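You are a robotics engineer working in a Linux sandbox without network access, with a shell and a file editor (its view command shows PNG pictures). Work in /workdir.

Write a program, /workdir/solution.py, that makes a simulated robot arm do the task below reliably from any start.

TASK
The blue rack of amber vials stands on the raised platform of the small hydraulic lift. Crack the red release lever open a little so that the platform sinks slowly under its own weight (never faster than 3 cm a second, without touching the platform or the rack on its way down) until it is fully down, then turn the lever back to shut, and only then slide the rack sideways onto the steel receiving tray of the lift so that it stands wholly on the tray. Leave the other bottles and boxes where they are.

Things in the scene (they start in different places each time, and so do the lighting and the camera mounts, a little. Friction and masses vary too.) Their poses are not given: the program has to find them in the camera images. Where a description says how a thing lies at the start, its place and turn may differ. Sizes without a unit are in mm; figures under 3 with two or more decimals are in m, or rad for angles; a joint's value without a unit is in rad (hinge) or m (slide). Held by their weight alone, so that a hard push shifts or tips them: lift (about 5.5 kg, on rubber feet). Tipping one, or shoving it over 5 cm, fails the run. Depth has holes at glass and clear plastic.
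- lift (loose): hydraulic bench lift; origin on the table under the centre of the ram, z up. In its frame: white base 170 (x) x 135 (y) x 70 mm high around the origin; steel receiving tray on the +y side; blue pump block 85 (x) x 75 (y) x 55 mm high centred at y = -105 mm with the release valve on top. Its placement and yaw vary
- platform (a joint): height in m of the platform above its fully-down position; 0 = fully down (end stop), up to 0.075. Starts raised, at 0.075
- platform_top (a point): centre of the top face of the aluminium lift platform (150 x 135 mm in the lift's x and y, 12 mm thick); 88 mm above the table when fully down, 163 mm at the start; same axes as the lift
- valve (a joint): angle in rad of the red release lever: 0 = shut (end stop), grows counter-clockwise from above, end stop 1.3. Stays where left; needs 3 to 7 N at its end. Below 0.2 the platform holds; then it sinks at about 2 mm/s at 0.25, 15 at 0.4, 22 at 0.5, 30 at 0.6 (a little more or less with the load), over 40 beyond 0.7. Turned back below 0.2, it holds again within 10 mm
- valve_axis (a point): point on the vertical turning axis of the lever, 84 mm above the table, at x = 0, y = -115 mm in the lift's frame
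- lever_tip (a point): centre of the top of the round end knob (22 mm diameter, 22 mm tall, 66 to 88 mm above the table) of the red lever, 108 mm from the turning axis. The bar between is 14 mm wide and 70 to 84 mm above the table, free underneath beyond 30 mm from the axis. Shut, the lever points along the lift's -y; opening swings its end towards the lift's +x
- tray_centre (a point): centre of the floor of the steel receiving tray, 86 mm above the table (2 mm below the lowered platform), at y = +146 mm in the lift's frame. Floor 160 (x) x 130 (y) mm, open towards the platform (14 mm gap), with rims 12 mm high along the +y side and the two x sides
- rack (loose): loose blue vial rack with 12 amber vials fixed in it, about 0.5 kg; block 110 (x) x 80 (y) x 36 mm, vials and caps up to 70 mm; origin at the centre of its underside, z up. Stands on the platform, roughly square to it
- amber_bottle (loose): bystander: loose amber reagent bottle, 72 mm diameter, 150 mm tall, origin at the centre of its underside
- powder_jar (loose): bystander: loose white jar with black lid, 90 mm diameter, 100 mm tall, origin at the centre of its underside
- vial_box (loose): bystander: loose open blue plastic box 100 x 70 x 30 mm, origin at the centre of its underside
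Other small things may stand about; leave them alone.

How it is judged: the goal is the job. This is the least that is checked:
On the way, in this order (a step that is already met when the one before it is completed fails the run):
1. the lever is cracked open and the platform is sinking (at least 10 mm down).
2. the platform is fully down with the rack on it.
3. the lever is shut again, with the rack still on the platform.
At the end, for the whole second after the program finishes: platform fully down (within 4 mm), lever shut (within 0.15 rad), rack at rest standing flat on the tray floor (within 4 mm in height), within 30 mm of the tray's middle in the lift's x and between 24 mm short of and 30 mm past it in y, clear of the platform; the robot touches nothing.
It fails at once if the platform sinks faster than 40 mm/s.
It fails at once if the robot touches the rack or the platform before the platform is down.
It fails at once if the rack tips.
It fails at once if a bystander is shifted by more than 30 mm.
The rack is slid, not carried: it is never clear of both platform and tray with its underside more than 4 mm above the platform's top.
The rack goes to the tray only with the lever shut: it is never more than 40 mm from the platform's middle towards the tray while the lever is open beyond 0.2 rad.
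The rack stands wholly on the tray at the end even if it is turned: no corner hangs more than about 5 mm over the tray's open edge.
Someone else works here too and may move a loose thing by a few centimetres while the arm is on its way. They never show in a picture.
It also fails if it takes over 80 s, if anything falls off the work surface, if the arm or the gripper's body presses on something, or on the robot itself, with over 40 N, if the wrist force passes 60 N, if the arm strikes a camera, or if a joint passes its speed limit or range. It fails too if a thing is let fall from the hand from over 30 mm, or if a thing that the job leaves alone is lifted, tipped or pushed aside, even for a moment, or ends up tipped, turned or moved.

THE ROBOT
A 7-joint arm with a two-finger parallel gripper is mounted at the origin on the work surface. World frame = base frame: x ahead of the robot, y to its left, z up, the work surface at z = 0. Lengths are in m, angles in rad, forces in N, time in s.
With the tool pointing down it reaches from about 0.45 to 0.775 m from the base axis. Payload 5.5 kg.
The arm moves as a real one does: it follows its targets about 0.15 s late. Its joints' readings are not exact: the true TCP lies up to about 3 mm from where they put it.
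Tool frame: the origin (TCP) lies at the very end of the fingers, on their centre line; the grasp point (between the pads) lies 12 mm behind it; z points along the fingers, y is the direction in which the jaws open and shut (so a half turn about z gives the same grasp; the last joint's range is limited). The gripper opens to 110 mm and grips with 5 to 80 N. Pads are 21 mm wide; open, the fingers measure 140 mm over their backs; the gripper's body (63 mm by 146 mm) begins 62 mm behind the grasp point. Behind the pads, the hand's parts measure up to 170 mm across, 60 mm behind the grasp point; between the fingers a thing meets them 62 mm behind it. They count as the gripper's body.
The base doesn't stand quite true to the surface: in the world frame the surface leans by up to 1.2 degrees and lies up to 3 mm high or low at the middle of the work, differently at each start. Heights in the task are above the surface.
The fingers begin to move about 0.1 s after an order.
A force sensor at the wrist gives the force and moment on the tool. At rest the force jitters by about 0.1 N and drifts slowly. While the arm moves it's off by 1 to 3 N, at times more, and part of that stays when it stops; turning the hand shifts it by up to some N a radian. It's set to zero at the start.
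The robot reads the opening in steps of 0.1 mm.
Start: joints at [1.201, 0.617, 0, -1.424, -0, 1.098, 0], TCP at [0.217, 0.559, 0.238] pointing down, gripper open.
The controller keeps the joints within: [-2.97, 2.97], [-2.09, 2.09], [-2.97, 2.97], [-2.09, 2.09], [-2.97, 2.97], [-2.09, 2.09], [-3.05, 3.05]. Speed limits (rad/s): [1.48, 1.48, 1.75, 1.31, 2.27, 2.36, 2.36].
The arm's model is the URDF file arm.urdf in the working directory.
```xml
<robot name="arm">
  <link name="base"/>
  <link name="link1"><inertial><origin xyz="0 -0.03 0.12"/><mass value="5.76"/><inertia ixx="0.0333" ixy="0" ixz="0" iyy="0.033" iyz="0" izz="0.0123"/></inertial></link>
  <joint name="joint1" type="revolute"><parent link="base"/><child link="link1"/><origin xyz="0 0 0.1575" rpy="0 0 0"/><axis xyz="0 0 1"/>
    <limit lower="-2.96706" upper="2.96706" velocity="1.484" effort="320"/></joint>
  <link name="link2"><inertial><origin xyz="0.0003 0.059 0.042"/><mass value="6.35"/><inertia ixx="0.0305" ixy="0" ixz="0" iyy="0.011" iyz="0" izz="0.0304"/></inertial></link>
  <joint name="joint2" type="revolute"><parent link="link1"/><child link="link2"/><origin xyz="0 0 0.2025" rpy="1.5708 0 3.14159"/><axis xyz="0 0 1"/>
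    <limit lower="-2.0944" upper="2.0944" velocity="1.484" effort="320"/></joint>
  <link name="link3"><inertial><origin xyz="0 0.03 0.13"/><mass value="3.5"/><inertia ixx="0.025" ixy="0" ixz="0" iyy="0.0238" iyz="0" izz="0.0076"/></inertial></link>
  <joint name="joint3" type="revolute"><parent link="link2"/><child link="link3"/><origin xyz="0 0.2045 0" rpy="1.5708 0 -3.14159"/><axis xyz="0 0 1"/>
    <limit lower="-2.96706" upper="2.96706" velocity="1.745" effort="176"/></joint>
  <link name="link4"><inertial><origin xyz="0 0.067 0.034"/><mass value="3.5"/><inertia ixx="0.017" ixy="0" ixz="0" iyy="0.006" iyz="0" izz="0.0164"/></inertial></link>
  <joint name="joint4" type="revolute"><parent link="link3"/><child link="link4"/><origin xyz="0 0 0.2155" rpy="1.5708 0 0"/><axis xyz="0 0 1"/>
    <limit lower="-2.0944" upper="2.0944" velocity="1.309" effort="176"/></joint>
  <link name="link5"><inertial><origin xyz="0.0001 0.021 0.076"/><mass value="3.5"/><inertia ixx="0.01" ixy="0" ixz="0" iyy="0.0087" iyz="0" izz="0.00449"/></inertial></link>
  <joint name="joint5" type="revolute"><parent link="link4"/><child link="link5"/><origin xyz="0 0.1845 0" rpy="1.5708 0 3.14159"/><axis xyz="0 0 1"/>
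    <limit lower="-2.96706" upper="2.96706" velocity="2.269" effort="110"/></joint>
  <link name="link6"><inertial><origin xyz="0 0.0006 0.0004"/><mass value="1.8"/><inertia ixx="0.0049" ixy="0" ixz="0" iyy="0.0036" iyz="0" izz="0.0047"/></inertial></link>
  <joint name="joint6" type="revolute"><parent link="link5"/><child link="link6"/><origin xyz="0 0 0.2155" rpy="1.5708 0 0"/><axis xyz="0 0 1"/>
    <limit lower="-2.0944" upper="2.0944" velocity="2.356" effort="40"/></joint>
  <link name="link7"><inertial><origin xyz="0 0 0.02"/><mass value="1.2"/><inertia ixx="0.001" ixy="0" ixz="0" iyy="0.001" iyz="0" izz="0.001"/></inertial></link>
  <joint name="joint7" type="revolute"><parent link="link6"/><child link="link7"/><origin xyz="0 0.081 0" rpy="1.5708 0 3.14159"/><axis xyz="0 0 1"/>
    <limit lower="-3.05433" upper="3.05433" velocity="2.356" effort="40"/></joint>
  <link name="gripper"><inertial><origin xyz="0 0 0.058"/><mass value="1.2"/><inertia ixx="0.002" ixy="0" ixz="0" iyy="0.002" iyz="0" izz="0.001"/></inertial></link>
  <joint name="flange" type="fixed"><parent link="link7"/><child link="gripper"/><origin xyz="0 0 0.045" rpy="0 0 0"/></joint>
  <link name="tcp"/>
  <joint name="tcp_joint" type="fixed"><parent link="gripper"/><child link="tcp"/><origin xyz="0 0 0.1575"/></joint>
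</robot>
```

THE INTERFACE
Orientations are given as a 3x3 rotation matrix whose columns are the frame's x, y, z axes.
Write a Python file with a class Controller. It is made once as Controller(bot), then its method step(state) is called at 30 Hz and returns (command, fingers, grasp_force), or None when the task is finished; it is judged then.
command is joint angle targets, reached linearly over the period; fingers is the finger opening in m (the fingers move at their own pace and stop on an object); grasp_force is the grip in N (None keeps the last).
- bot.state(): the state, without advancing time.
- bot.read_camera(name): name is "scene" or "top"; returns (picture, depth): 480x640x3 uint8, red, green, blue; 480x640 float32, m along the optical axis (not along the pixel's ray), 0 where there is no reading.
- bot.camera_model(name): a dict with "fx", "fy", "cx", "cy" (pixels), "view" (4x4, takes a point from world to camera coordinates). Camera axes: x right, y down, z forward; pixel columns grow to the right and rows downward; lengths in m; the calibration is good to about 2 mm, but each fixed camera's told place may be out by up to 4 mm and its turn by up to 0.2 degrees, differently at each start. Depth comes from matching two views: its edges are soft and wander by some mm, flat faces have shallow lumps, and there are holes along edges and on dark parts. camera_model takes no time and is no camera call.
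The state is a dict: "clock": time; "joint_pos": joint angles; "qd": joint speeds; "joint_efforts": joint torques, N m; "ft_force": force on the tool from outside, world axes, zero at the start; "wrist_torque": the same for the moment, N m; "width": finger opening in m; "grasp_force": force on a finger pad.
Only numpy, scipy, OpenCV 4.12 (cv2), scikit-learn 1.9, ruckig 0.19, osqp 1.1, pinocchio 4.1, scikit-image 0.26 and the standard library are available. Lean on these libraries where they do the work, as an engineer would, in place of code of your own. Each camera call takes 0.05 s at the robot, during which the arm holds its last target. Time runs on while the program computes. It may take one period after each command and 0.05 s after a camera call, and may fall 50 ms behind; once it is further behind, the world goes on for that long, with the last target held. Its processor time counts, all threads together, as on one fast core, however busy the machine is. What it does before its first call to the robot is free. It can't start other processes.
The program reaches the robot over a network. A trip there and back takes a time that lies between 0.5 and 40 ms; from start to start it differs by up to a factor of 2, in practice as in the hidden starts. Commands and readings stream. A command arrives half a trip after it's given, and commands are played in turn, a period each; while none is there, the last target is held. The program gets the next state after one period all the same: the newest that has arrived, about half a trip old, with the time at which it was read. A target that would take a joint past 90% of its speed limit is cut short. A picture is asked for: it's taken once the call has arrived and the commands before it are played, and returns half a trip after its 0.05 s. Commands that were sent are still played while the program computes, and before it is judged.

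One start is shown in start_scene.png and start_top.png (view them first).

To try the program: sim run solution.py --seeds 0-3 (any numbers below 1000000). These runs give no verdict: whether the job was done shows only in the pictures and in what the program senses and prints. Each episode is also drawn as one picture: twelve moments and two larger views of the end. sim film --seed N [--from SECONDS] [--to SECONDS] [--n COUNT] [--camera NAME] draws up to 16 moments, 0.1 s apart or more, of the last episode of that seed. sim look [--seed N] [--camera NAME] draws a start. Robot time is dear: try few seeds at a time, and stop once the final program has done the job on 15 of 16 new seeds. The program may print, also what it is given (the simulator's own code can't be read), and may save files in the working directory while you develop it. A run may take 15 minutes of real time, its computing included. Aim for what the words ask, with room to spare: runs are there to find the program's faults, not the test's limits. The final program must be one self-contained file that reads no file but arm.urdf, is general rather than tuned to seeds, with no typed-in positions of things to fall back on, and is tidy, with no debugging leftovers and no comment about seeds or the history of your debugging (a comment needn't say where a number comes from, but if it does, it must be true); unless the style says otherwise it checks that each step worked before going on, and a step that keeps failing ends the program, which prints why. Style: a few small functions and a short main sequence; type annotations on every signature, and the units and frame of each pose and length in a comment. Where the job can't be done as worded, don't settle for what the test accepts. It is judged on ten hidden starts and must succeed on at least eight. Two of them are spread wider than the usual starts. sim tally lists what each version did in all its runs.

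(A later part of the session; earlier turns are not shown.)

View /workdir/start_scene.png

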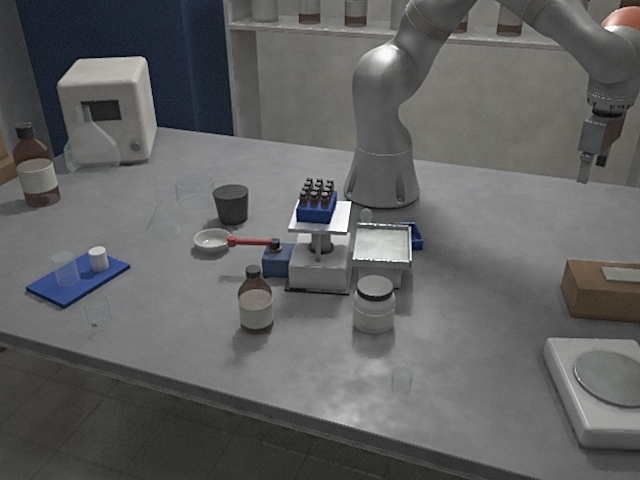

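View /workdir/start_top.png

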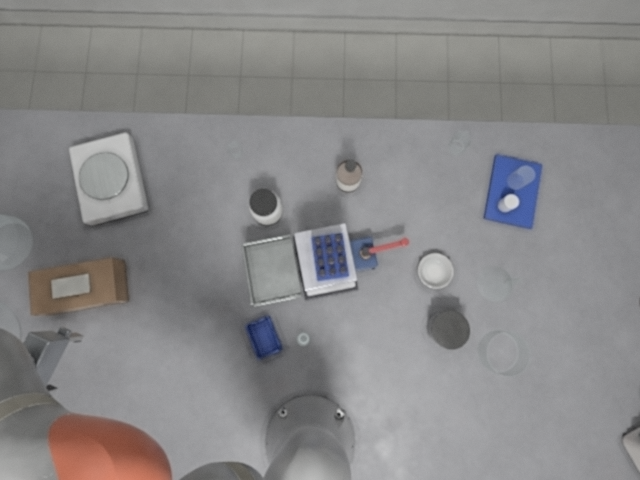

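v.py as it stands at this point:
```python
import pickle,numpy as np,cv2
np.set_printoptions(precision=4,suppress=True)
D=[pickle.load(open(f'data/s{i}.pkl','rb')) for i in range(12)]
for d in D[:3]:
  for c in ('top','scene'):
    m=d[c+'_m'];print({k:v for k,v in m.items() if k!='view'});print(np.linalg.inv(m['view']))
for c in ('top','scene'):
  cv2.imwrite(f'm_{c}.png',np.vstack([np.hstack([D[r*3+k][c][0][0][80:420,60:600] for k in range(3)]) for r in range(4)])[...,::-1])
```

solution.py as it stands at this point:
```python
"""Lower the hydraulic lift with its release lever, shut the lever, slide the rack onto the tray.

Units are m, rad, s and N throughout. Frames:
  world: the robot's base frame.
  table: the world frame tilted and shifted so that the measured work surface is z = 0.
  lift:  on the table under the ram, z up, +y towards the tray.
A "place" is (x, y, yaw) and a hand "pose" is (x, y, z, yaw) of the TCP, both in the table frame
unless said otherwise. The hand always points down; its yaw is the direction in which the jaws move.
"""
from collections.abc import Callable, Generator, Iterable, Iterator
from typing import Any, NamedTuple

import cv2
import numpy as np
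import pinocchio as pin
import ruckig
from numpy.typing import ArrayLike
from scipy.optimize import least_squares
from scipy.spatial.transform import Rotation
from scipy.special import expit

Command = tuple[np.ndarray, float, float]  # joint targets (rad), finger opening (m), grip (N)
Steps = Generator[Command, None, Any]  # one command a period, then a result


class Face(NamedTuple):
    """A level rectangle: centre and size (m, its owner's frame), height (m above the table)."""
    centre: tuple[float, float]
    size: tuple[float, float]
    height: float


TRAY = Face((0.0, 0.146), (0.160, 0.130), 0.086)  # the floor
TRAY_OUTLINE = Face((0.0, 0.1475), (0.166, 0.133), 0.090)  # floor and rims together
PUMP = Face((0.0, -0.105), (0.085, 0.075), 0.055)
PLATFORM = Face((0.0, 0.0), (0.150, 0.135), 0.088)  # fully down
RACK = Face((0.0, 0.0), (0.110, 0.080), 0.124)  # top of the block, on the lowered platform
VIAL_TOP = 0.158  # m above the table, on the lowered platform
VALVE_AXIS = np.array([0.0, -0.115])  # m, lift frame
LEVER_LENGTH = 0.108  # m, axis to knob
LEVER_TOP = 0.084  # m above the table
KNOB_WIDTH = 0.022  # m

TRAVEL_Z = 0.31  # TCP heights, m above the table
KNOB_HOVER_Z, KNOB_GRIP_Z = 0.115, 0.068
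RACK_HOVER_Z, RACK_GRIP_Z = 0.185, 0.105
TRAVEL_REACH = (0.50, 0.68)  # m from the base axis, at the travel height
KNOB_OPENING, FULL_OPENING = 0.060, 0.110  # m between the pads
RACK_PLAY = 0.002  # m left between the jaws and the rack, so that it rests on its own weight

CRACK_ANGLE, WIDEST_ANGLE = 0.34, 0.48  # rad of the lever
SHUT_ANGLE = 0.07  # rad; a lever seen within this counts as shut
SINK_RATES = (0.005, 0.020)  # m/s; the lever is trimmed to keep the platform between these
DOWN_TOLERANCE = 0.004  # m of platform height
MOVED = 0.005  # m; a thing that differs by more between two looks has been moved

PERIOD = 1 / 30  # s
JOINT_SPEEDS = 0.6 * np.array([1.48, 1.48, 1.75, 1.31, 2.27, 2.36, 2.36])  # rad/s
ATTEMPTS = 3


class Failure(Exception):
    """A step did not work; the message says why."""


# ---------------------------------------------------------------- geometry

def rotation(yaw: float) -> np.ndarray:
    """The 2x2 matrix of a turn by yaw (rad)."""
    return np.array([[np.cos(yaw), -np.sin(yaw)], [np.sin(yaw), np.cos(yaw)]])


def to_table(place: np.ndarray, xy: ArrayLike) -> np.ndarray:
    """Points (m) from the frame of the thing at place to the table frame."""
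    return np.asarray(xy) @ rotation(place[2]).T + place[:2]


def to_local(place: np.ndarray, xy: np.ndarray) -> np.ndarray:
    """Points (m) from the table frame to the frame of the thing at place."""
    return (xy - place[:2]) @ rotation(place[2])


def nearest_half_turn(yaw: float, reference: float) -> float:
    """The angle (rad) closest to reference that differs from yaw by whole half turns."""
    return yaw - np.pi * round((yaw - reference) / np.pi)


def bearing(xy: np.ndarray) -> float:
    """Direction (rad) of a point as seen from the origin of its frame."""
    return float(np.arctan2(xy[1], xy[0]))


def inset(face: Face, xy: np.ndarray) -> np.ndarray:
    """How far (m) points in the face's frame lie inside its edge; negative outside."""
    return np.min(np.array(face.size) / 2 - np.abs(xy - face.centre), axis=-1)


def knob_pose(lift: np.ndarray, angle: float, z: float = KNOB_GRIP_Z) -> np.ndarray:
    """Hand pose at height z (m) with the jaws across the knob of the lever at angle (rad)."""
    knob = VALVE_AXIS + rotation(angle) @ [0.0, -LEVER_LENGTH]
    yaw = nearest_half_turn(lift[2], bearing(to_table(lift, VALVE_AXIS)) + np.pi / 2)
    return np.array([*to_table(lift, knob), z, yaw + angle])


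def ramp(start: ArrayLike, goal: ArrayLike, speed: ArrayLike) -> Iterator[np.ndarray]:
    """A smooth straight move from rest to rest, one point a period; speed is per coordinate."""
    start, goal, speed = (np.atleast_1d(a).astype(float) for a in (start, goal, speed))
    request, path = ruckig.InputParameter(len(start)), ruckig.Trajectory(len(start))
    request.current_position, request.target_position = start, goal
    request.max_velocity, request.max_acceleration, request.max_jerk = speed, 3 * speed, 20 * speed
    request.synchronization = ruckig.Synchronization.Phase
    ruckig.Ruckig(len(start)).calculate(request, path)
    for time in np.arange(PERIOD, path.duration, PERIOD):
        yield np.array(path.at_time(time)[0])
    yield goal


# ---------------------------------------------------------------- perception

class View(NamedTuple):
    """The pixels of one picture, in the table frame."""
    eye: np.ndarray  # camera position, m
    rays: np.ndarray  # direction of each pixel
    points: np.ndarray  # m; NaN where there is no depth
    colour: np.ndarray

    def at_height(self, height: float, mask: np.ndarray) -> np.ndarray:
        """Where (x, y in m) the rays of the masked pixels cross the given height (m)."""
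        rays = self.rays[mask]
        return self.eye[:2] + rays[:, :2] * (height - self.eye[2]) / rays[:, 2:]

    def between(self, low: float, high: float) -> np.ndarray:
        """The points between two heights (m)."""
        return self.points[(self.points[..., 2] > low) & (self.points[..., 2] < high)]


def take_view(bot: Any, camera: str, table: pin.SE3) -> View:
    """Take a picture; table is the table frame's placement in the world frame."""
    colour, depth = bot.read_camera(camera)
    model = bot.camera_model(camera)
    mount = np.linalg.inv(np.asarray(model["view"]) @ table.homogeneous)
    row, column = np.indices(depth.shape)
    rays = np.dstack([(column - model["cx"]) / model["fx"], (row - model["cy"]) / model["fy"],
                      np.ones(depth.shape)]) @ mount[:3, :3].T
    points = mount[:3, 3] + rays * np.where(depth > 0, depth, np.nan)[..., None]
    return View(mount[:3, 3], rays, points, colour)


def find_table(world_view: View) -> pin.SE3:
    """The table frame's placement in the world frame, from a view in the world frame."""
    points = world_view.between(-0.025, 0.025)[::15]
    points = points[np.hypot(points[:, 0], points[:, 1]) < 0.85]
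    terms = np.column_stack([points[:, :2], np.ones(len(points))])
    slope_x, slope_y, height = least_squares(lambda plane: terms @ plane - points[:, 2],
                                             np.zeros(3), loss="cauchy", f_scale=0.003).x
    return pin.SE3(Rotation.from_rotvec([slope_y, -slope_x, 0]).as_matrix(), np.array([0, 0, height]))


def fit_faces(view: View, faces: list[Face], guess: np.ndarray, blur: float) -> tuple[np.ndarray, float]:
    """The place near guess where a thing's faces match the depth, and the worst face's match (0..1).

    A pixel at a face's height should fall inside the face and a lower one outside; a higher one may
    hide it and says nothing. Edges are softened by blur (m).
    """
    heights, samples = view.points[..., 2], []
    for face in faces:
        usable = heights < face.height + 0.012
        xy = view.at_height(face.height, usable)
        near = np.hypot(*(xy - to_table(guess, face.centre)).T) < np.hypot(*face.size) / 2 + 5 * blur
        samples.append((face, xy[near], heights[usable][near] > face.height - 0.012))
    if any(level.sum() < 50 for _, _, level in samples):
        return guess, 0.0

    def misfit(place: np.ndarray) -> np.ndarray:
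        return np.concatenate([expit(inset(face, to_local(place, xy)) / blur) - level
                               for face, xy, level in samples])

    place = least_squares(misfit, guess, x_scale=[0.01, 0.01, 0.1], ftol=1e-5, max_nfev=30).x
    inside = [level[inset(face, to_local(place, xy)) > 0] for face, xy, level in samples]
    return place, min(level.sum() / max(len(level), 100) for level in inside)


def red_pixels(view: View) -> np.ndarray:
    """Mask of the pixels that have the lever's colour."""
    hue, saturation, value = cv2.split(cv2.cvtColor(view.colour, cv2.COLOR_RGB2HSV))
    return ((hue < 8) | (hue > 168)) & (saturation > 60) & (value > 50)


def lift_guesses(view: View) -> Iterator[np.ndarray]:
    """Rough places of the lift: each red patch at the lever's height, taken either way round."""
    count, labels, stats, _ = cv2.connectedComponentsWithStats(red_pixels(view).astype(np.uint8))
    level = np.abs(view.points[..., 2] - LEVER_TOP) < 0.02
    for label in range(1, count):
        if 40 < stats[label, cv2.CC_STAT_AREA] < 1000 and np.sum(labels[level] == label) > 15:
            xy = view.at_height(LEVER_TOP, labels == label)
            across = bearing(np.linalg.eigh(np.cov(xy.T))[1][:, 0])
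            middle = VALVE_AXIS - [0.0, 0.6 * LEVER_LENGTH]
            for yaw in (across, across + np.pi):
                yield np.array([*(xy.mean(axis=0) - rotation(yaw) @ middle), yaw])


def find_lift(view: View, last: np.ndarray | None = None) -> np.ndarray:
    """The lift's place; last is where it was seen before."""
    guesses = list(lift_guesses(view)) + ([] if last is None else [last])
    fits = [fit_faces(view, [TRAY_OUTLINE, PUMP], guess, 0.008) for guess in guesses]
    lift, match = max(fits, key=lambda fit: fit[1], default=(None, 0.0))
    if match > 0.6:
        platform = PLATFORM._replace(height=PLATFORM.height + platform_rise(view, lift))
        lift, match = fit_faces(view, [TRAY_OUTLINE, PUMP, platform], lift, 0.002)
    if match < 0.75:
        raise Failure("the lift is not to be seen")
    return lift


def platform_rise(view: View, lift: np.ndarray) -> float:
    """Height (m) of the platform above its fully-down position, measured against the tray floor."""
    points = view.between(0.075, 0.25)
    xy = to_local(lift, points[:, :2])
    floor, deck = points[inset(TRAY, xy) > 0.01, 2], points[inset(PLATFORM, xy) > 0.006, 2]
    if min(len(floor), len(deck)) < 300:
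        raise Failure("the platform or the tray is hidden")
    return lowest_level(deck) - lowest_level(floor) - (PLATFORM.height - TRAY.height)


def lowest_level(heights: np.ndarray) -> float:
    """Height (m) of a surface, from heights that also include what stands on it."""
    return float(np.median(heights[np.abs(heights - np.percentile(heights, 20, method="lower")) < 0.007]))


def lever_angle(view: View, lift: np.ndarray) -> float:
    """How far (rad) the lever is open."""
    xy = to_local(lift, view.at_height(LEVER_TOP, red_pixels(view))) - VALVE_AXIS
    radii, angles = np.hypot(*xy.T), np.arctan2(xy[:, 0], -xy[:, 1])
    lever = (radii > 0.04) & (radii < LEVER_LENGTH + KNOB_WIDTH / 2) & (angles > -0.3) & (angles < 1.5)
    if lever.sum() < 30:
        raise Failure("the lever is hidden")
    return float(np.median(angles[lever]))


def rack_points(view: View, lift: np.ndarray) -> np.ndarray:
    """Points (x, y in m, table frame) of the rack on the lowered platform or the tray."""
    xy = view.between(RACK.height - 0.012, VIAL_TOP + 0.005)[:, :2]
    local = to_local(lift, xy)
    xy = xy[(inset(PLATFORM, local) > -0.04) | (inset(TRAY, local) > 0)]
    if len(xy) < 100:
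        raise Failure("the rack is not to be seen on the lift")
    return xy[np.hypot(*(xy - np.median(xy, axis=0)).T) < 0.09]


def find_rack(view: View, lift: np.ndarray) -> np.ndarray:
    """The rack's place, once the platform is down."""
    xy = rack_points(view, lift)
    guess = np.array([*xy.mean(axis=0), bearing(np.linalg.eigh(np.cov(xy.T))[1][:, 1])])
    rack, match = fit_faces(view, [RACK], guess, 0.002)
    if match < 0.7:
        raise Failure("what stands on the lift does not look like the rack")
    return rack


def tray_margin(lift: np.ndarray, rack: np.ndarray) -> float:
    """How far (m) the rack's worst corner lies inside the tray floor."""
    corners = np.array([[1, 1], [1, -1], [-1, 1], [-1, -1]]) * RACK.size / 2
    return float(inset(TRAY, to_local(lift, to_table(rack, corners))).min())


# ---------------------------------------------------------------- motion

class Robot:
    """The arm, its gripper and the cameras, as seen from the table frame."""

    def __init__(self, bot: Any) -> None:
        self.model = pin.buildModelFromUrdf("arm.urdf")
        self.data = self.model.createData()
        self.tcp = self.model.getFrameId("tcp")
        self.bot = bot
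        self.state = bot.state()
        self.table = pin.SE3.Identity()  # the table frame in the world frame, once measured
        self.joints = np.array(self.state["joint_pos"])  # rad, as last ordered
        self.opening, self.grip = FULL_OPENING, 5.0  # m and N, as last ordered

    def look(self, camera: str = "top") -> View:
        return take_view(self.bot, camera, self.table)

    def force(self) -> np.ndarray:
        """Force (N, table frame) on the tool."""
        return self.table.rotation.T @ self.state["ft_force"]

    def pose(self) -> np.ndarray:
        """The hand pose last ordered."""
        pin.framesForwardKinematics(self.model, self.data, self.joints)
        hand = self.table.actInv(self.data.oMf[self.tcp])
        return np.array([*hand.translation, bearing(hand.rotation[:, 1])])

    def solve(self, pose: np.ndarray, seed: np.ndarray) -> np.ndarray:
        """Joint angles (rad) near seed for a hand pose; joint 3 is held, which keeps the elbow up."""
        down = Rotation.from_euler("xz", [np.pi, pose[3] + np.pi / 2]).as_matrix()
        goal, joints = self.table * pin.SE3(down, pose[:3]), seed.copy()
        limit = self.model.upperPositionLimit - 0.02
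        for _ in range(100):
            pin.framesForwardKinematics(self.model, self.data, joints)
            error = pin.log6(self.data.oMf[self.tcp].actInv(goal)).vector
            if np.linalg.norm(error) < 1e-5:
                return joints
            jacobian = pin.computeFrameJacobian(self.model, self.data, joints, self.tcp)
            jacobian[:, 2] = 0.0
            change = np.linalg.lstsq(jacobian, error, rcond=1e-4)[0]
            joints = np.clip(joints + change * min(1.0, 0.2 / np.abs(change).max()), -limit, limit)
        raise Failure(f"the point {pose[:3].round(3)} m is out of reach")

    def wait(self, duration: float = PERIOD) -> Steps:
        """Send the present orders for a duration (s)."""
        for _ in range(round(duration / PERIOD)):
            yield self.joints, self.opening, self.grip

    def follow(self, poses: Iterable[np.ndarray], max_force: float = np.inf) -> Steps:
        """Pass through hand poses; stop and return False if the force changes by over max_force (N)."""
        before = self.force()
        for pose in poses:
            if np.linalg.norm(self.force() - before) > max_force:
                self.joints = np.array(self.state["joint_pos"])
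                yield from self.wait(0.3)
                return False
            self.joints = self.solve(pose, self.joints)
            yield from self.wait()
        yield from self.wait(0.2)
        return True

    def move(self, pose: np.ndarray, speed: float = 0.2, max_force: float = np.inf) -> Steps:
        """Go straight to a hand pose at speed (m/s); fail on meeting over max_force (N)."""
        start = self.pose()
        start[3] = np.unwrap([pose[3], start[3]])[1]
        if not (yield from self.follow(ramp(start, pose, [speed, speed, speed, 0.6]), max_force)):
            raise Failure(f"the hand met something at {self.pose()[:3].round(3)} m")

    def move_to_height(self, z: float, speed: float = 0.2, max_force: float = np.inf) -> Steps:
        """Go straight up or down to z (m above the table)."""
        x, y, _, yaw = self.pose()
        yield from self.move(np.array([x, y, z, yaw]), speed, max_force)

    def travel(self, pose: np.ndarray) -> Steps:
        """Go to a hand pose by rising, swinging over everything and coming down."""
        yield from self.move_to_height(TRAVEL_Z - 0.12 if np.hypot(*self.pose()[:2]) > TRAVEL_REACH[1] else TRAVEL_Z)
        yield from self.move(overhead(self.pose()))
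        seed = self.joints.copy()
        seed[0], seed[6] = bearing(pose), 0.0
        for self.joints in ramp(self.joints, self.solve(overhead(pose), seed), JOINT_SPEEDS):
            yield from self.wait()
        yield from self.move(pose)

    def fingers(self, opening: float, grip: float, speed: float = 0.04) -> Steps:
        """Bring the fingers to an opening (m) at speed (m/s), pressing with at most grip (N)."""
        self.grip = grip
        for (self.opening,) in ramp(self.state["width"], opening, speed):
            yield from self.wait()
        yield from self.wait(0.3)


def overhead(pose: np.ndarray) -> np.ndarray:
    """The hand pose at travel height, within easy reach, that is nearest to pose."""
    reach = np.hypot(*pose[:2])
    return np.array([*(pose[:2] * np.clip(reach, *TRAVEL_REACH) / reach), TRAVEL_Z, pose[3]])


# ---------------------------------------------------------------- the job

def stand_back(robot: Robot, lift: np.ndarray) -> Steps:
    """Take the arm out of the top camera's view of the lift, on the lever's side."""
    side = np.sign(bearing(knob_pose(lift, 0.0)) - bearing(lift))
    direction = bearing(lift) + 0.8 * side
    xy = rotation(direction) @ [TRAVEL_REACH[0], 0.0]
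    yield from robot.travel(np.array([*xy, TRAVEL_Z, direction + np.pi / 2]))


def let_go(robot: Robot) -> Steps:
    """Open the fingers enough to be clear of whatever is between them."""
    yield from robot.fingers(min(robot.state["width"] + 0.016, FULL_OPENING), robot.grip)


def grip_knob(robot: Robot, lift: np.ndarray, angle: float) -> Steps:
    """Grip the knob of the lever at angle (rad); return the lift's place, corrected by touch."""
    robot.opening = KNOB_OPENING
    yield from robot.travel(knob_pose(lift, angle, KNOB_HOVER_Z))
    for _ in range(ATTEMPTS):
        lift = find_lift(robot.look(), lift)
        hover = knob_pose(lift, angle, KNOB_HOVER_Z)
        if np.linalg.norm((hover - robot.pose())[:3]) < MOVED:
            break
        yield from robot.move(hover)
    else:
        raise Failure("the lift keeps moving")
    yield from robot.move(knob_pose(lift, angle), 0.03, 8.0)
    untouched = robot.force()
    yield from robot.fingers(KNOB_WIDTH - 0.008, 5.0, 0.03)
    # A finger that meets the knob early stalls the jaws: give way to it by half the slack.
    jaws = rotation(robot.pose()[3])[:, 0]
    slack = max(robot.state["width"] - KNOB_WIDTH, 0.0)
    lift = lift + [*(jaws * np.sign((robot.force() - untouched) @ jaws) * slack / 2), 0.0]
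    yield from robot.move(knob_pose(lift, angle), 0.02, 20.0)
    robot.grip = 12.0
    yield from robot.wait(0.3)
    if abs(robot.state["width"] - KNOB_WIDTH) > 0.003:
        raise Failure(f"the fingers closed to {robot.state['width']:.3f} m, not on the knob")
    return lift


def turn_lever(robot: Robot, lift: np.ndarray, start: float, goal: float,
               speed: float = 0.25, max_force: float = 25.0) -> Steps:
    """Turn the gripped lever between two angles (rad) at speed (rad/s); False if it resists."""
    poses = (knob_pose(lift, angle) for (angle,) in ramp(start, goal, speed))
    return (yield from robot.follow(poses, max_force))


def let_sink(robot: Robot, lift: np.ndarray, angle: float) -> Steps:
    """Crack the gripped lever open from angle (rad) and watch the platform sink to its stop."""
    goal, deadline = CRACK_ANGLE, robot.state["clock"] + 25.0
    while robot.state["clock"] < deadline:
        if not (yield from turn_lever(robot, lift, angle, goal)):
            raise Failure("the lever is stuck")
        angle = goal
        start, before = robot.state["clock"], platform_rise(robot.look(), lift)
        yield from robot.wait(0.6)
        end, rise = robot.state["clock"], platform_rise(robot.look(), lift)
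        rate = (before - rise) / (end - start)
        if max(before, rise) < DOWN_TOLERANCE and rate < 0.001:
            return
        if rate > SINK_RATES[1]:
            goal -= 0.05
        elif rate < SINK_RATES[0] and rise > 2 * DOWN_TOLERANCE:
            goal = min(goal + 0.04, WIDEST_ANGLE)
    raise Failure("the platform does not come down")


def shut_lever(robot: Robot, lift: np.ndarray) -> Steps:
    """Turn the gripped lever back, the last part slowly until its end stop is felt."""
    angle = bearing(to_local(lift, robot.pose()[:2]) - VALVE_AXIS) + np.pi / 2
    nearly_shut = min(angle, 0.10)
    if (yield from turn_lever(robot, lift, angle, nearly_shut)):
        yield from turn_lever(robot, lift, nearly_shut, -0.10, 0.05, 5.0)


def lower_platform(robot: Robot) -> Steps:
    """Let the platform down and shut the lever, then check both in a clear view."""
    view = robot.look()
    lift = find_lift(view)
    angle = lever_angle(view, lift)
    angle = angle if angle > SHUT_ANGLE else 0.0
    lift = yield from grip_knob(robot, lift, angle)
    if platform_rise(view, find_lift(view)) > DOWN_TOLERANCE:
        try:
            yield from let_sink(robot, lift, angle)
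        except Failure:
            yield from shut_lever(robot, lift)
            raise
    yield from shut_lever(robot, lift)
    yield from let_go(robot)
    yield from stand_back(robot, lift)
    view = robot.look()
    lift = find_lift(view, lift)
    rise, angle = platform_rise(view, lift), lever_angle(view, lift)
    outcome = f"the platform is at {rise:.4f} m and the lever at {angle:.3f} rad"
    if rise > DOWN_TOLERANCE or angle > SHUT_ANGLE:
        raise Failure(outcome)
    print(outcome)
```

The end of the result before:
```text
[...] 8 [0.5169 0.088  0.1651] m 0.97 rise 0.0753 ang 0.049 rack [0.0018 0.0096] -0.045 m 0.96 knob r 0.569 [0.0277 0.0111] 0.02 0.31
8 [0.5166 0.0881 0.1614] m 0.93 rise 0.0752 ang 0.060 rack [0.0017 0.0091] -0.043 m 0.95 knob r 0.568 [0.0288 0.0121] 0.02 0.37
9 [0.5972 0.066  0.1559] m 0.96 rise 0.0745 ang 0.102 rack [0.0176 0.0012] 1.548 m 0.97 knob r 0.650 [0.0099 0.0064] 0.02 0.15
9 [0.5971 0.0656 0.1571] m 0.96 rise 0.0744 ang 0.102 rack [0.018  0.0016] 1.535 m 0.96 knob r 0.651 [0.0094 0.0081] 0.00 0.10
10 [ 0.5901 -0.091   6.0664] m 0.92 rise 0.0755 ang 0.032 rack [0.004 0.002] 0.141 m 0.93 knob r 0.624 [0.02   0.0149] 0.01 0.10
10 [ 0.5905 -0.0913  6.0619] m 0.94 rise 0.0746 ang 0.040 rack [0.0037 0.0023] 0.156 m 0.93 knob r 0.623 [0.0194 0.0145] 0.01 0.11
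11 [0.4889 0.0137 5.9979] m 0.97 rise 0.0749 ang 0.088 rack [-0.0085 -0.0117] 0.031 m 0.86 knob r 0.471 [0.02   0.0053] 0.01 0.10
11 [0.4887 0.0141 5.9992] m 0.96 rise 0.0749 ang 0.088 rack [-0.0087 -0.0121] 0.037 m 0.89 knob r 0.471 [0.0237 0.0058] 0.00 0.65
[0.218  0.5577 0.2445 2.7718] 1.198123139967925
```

```bash
cd /workdir; cat > ov.py <<'E'
exec(open('off.py').read().split('for i in range(12)')[0])
ims=[]
for i in (0,1,4,7,9,11):
    d=pickle.load(open(f'data/s{i}.pkl','rb'));r=Robot(B(d))
    r.table=find_table(r.look());v=r.look();L=find_lift(v);R=find_rack(v,L);m=d['top_m']
    def pr(xy,h):
        P=np.c_[xy,np.full(len(xy),h),np.ones(len(xy))]@(m['view']@r.table.homogeneous).T
        return (np.c_[P[:,0]/P[:,2]*m['fx']+m['cx'],P[:,1]/P[:,2]*m['fy']+m['cy']]+.5)*4.5-.5
    im=cv2.resize(v.colour[...,::-1],None,fx=4.5,fy=4.5,interpolation=cv2.INTER_CUBIC)
    c=np.array([[1,1],[1,-1],[-1,-1],[-1,1]])/2
    for f,p in((TRAY_OUTLINE._replace(height=.098),L),(PUMP,L),(PLATFORM._replace(height=.163),L),(S.RACK,R),(Face((0,-.169),(.014,.108),.084),L)):
        cv2.polylines(im,[pr(to_table(p,c*f.size+f.centre),f.height).round().astype('i4')],True,(0,255,0),1)
    u,w=pr(L[None,:2],.1)[0].astype(int);ims.append(im[w-240:w+240,u-440:u+440])
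cv2.imwrite('m.png',np.vstack([np.hstack(ims[k:k+2]) for k in(0,2,4)]))
E
python ov.py
```

View /workdir/m.png

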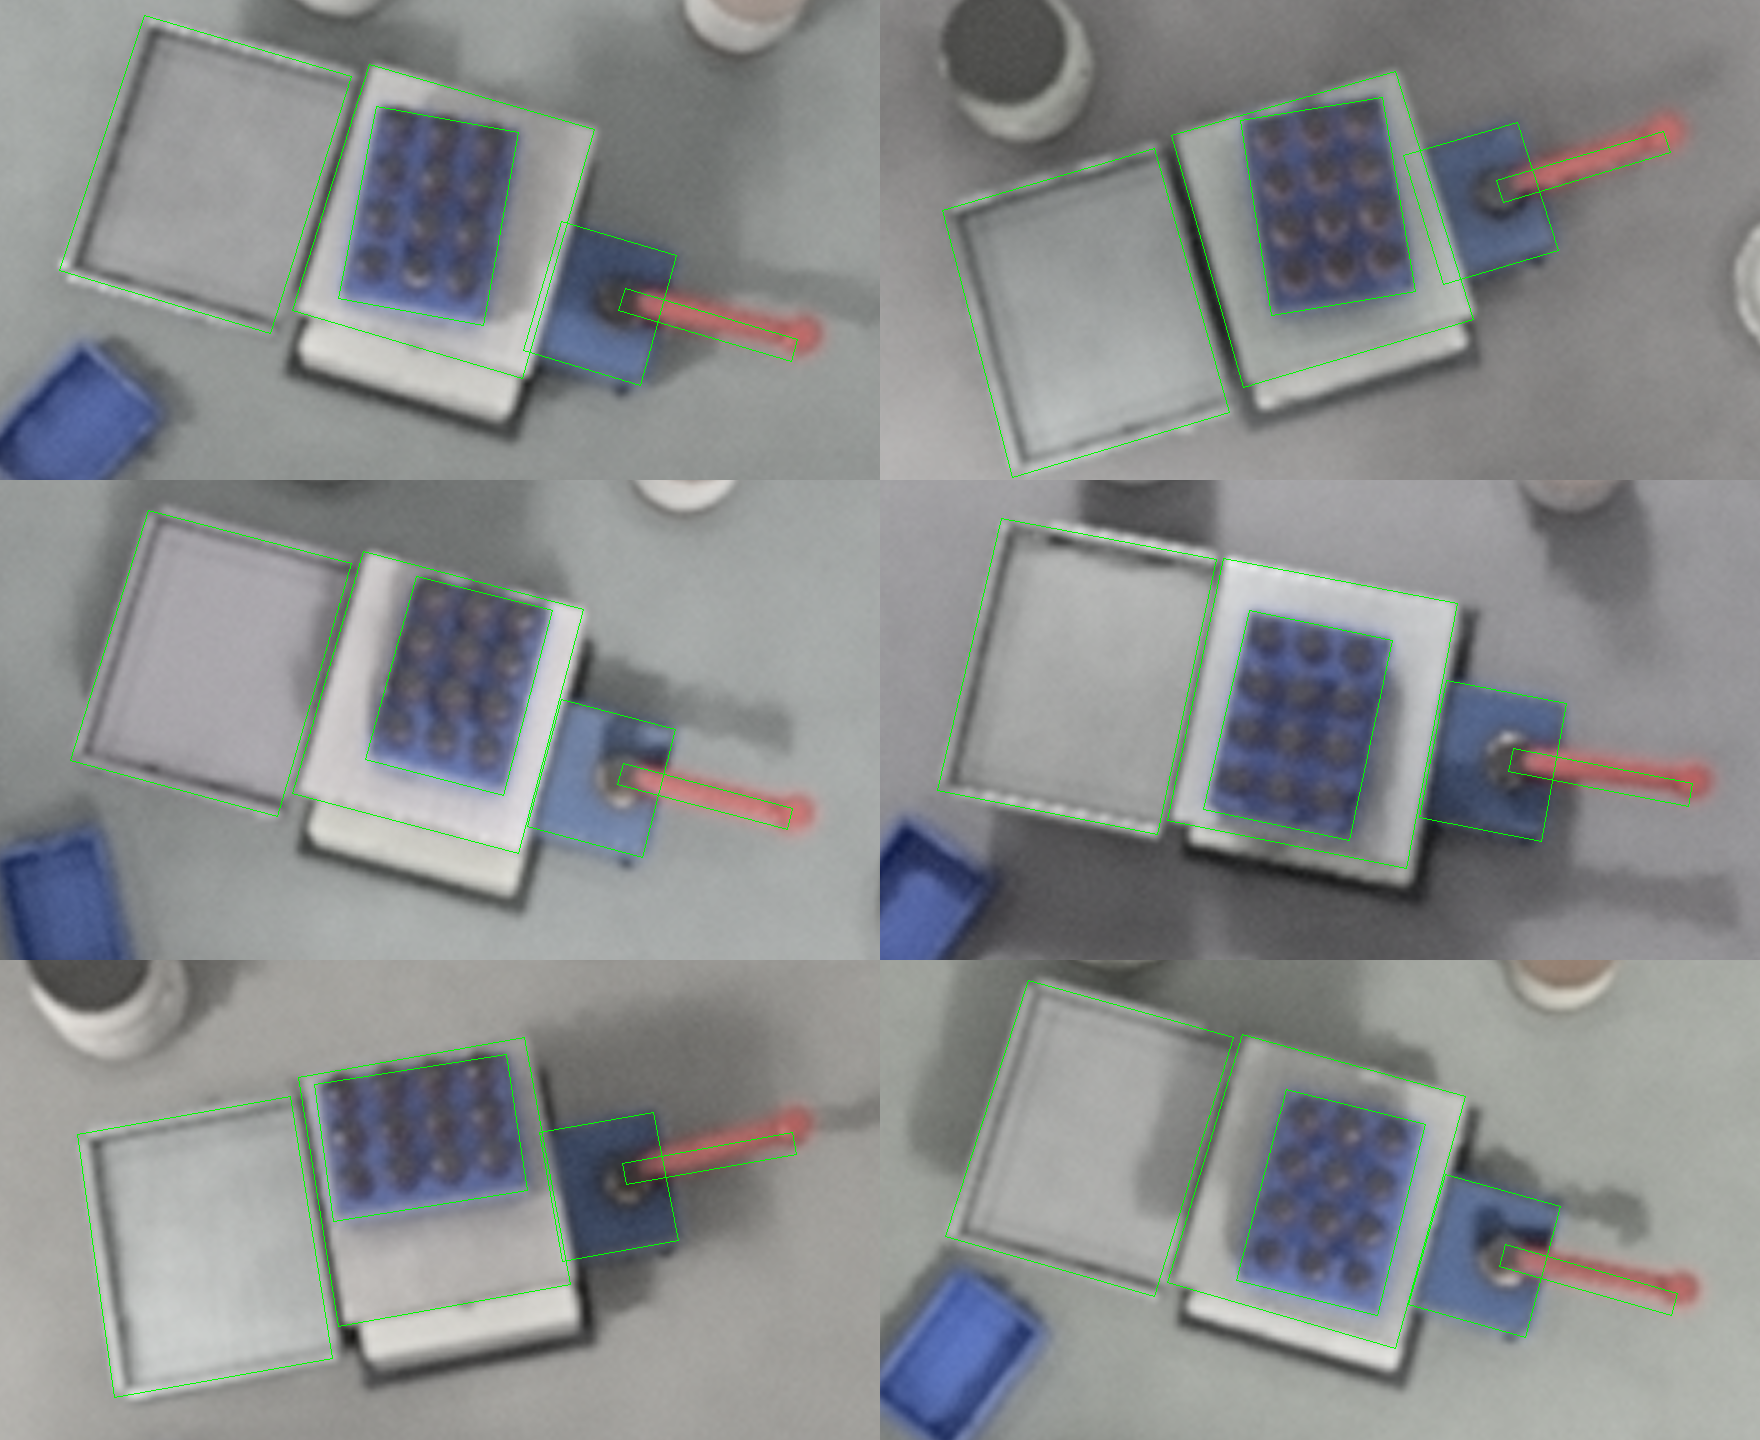

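```bash
cd /workdir; python - <<'E'
s=open('solution.py').read()
def rep(a,b):
    global s
    assert s.count(a)==1,a
    s=s.replace(a,b)
rep("TRAVEL_Z = 0.31 ","TRAVEL_Z = 0.285 ")
rep("TRAVEL_REACH = (0.50, 0.68)  # m from the base axis, at the travel height\n","")
a=s.index("        yield from self.move_to_height(TRAVEL_Z - 0.12"); b=s.index("        yield from self.move(pose)\n\n    def fingers")
s=s[:a]+'''        yield from self.move(at_travel_height(self.pose()))
        seed = self.joints.copy()
        seed[0], seed[6] = bearing(pose), 0.0
        for self.joints in ramp(self.joints, self.solve(at_travel_height(pose), seed), JOINT_SPEEDS):
            yield from self.wait()
'''+s[b:]
a=s.index("    def move_to_height"); b=s.index("    def travel")
s=s[:a]+s[b:]
a=s.index("def overhead"); b=s.index("# ---------------------------------------------------------------- the job")
s=s[:a]+s[b:]
rep("def ramp(",'''def at_travel_height(pose: np.ndarray) -> np.ndarray:
    """The hand pose straight above pose that clears everything on the lift."""
    return np.array([*pose[:2], TRAVEL_Z, pose[3]])


def ramp(''')
rep("[TRAVEL_REACH[0], 0.0]","[0.55, 0.0]")
rep("bearing(to_table(lift, VALVE_AXIS)) + np.pi / 2)","bearing(to_table(lift, VALVE_AXIS)) + np.pi / 4)")
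s=s[:s.index("def lower_platform")]+'''def lower_platform(robot: Robot) -> Steps:
    """Let the platform down and shut the lever, then check both in a clear view."""
    view = robot.look()
    lift = find_lift(view)
    raised, angle = platform_rise(view, lift) > DOWN_TOLERANCE, lever_angle(view, lift)
    lift = yield from grip_knob(robot, lift, angle)
    try:
        if raised:
            yield from let_sink(robot, lift, angle)
    except Failure:
        yield from shut_lever(robot, lift)
        raise
    yield from shut_lever(robot, lift)
    yield from withdraw(robot, lift)
    view = robot.look()
    lift = find_lift(view, lift)
    rise, angle = platform_rise(view, lift), lever_angle(view, lift)
    confirm(rise < DOWN_TOLERANCE and angle < SHUT_ANGLE,
            f"the platform is at {rise:.4f} m and the lever at {angle:.3f} rad")


def grip_rack(robot: Robot, lift: np.ndarray, rack: np.ndarray, yaw: float) -> Steps:
    """Grip the rack across its short side with the jaws along yaw (rad)."""
    seen = np.median(rack_points(robot.look("scene"), lift), axis=0)
    robot.opening = FULL_OPENING
    yield from robot.travel(np.array([*rack[:2], RACK_HOVER_Z, yaw]))
    # The hand now hides the rack from above, but the scene camera still sees it.
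    if np.linalg.norm(np.median(rack_points(robot.look("scene"), lift), axis=0) - seen) > 2 * MOVED:
        raise Failure("the rack was moved while the arm was on its way")
    yield from robot.move(np.array([*rack[:2], RACK_GRIP_Z, yaw]), 0.03, 8.0)
    yield from robot.fingers(RACK.size[1] - 0.008, 15.0, 0.03)
    if abs(robot.state["width"] - RACK.size[1]) > 0.004:
        raise Failure(f"the fingers closed to {robot.state['width']:.3f} m, not on the rack")


def slide_rack(robot: Robot) -> Steps:
    """Line the rack up with the tray and push it across, then check it in a clear view."""
    view = robot.look()
    lift = find_lift(view)
    rack = find_rack(view, lift)
    turn = nearest_half_turn(lift[2] - rack[2], 0.0)
    square = nearest_half_turn(lift[2], bearing(lift) + turn / 2) + np.pi / 2
    yield from grip_rack(robot, lift, rack, square - turn)
    lined_up = to_table(lift, [0.0, max(to_local(lift, rack[:2])[1], 0.0)])
    yield from robot.move(np.array([*lined_up, RACK_GRIP_Z, square]), 0.04, 20.0)
    yield from robot.fingers(robot.state["width"] + RACK_PLAY, 30.0)
    yield from robot.move(np.array([*to_table(lift, TRAY.centre), RACK_GRIP_Z, square]), 0.04, 15.0)
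    yield from withdraw(robot, lift)
    view = robot.look()
    lift = find_lift(view, lift)
    margin = tray_margin(lift, find_rack(view, lift))
    confirm(margin > TRAY_MARGIN, f"the rack's outermost corner is {margin:.3f} m inside the tray")


def do_job(robot: Robot) -> Steps:
    """The main sequence; a step that fails is tried again from a fresh look."""
    robot.table = find_table(robot.look())
    lift = find_lift(robot.look())
    for step in (lower_platform, slide_rack):
        for _ in range(ATTEMPTS):
            try:
                yield from step(robot)
                break
            except Failure as reason:
                print(f"{step.__name__} did not work: {reason}")
                yield from withdraw(robot, lift)
        else:
            raise Failure(f"{step.__name__} failed {ATTEMPTS} times")
    print("done")


class Controller:
    """Plays the job, one command a period."""

    def __init__(self, bot: Any) -> None:
        self.robot = Robot(bot)
        self.job = do_job(self.robot)

    def step(self, state: dict[str, Any]) -> Command | None:
        self.robot.state = state
        try:
            return next(self.job, None)
        except Failure as reason:
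            print(f"giving up: {reason}")
            return None
'''
a=s.index("def stand_back"); b=s.index("def grip_knob")
s=s[:a]+'''def confirm(worked: bool, outcome: str) -> None:
    """Report a step's outcome, as a failure if it is not the one wanted."""
    if not worked:
        raise Failure(outcome)
    print(outcome)


def withdraw(robot: Robot, lift: np.ndarray) -> Steps:
    """Let go, and take the arm out of the top camera's view of the lift, on the lever's side."""
    yield from robot.fingers(min(robot.state["width"] + 0.016, FULL_OPENING), robot.grip)
    direction = bearing(lift) + 0.8 * np.sign(bearing(knob_pose(lift, 0.0)) - bearing(lift))
    xy = rotation(direction) @ [0.55, 0.0]
    yield from robot.travel(np.array([*xy, TRAVEL_Z, direction + np.pi / 2]))


'''+s[b:]
# a fixed half turn for the knob: no branch that could flip between two looks
rep('''    yaw = nearest_half_turn(lift[2], bearing(to_table(lift, VALVE_AXIS)) + np.pi / 4)
''','''    yaw = nearest_half_turn(lift[2], bearing(lift))
''')
open('solution.py','w').write(s)
E
cat > tail.py <<'E'

import pickle as _p, time as _t
_C=Controller; _R=[None]
def _wrap(n):
    f=globals()[n]
    def g(*a,**k):
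        r=f(*a,**k); print('  %.2f'%_R[0].state['clock'],n,np.round(r if n!='rack_points' else np.r_[np.median(r,0),r.mean(0)],4)); return r
    globals()[n]=g
def _wg(n):
    f=globals()[n]
    def g(*a,**k):
        r=yield from f(*a,**k); R=_R[0]; print('  %.2f'%R.state['clock'],n,'end',None if r is None else np.round(r,4),'w %.4f'%R.state['width'],'F',R.force().round(1)); return r
    globals()[n]=g
if VERB:
    for n in ('find_lift','find_rack','lever_angle','rack_points'): _wrap(n)
    for n in ('grip_knob','let_sink','shut_lever','grip_rack'): _wg(n)
_pr=platform_rise; _rs=[]
def platform_rise(*a):
    r=_pr(*a); _rs.append((_R[0].state['clock'],r)); return r
_tv=take_view; _vs=[]
def take_view(b,c,t):
    v=_tv(b,c,t); _vs.append((_R[0].state['clock'],c,v.colour,v.points[...,2].astype('f2'))); return v
class Controller(_C):
    def __init__(s,bot):
        super().__init__(bot); _R[0]=s.robot; s.log=[]
    def step(s,st):
        c=super().step(st); r=s.robot
        s.log.append([st['clock'],*r.pose(),*r.force(),st['width'],st['grasp_force'],r.opening,*r.joints])
        if c is None:
            k='data/log%d.pkl'%(_t.time_ns()%10**9); _p.dump((np.array(s.log),_vs,_rs),open(k,'wb'))
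            R=np.array(_rs); dt=np.diff(R[:,0]); ok=dt>.4
            print(k,'max sink %.1f mm/s'%(1000*(-np.diff(R[:,1])[ok]/dt[ok]).max()))
            if VERB: print(' '.join('%.1f:%.1f'%(t,h*1000) for t,h in _rs))
        return c
E
cat > mk.sh <<'E'
(cat solution.py; echo "VERB=$1"; cat tail.py) > dev.py
E
sh mk.sh 1; sim run dev.py --seeds 0-0;  sim run dev.py --seeds 9-9; ls pics
```

```text
seed 0: stopped at 10.22 s: the program stopped with an error, or used up its computing time (10.22 s, 0.48 s of it while the program computed)
  peaks (forces smoothed over 0.04 s; joint_speed as a share of its limit): {'wrist_N': 4.03, 'joint_speed': 0.6}
  printed:
    Traceback (most recent call last):
      File "/workdir/dev.py", line 547, in step
        c=super().step(st); r=s.robot
      File "/workdir/dev.py", line 516, in step
        return next(self.job, None)
      File "/workdir/dev.py", line 496, in do_job
        yield from step(robot)
      File "/workdir/dev.py", line 440, in lower_platform
        lift = yield from grip_knob(robot, lift, angle)
               ^^^^^^^^^^^^^^^^^^^^^^^^^^^^^^^^^^^^^^^^
      File "/workdir/dev.py", line 532, in g
        r=yield from f(*a,**k); R=_R[0]; print('  %.2f'%R.state['clock'],n,'end',None if r is None else np.round(r,4),'w %.4f'%R.state['width'],'F',R.force().round(1)); return r
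          ^^^^^^^^^^^^^^^^^^^^
      File "/workdir/dev.py", line 391, in grip_knob
        lift = lift + [*(jaws * np.sign((robot.force() - untouched) @ jaws) * slack / 2), 0.0]
                                        ~~~~~~~~~~~~~~~~~~~~~~~~~~~~^~~~~~
    ValueError: matmul: Input operand 1 has a mismatch in its core dimension 0, with gufunc signature (n?,k),(k,m?)->(n?,m?) (size 2 is different from 3)
      0.00 find_lift [ 0.5954 -0.0657  5.9855]
      0.00 find_lift [ 0.5956 -0.0652  5.9849]
      0.00 lever_angle 0.0936
      5.39 find_lift [ 0.596  -0.0662  5.9842]
seed 0 drawn, picture: /workdir/pics/film_13_0.png
1 run
seed 9: stopped at 9.91 s: the program stopped with an error, or used up its computing time (9.91 s, 0.5 s of it while the program computed)
  peaks (forces smoothed over 0.04 s; joint_speed as a share of its limit): {'wrist_N': 6.07, 'joint_speed': 0.6}
  printed:
    Traceback (most recent call last):
      File "/workdir/dev.py", line 547, in step
        c=super().step(st); r=s.robot
      File "/workdir/dev.py", line 516, in step
        return next(self.job, None)
      File "/workdir/dev.py", line 496, in do_job
        yield from step(robot)
      File "/workdir/dev.py", line 440, in lower_platform
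        lift = yield from grip_knob(robot, lift, angle)
               ^^^^^^^^^^^^^^^^^^^^^^^^^^^^^^^^^^^^^^^^
      File "/workdir/dev.py", line 532, in g
        r=yield from f(*a,**k); R=_R[0]; print('  %.2f'%R.state['clock'],n,'end',None if r is None else np.round(r,4),'w %.4f'%R.state['width'],'F',R.force().round(1)); return r
          ^^^^^^^^^^^^^^^^^^^^
      File "/workdir/dev.py", line 391, in grip_knob
        lift = lift + [*(jaws * np.sign((robot.force() - untouched) @ jaws) * slack / 2), 0.0]
                                        ~~~~~~~~~~~~~~~~~~~~~~~~~~~~^~~~~~
    ValueError: matmul: Input operand 1 has a mismatch in its core dimension 0, with gufunc signature (n?,k),(k,m?)->(n?,m?) (size 2 is different from 3)
      0.00 find_lift [0.5971 0.0655 0.1569]
      0.00 find_lift [0.5975 0.0666 0.1543]
      0.00 lever_angle 0.0983
      5.05 find_lift [0.5981 0.0655 0.1618]
seed 9 drawn, picture: /workdir/pics/film_14_9.png
1 run
film_13_0.png
film_14_9.png
```

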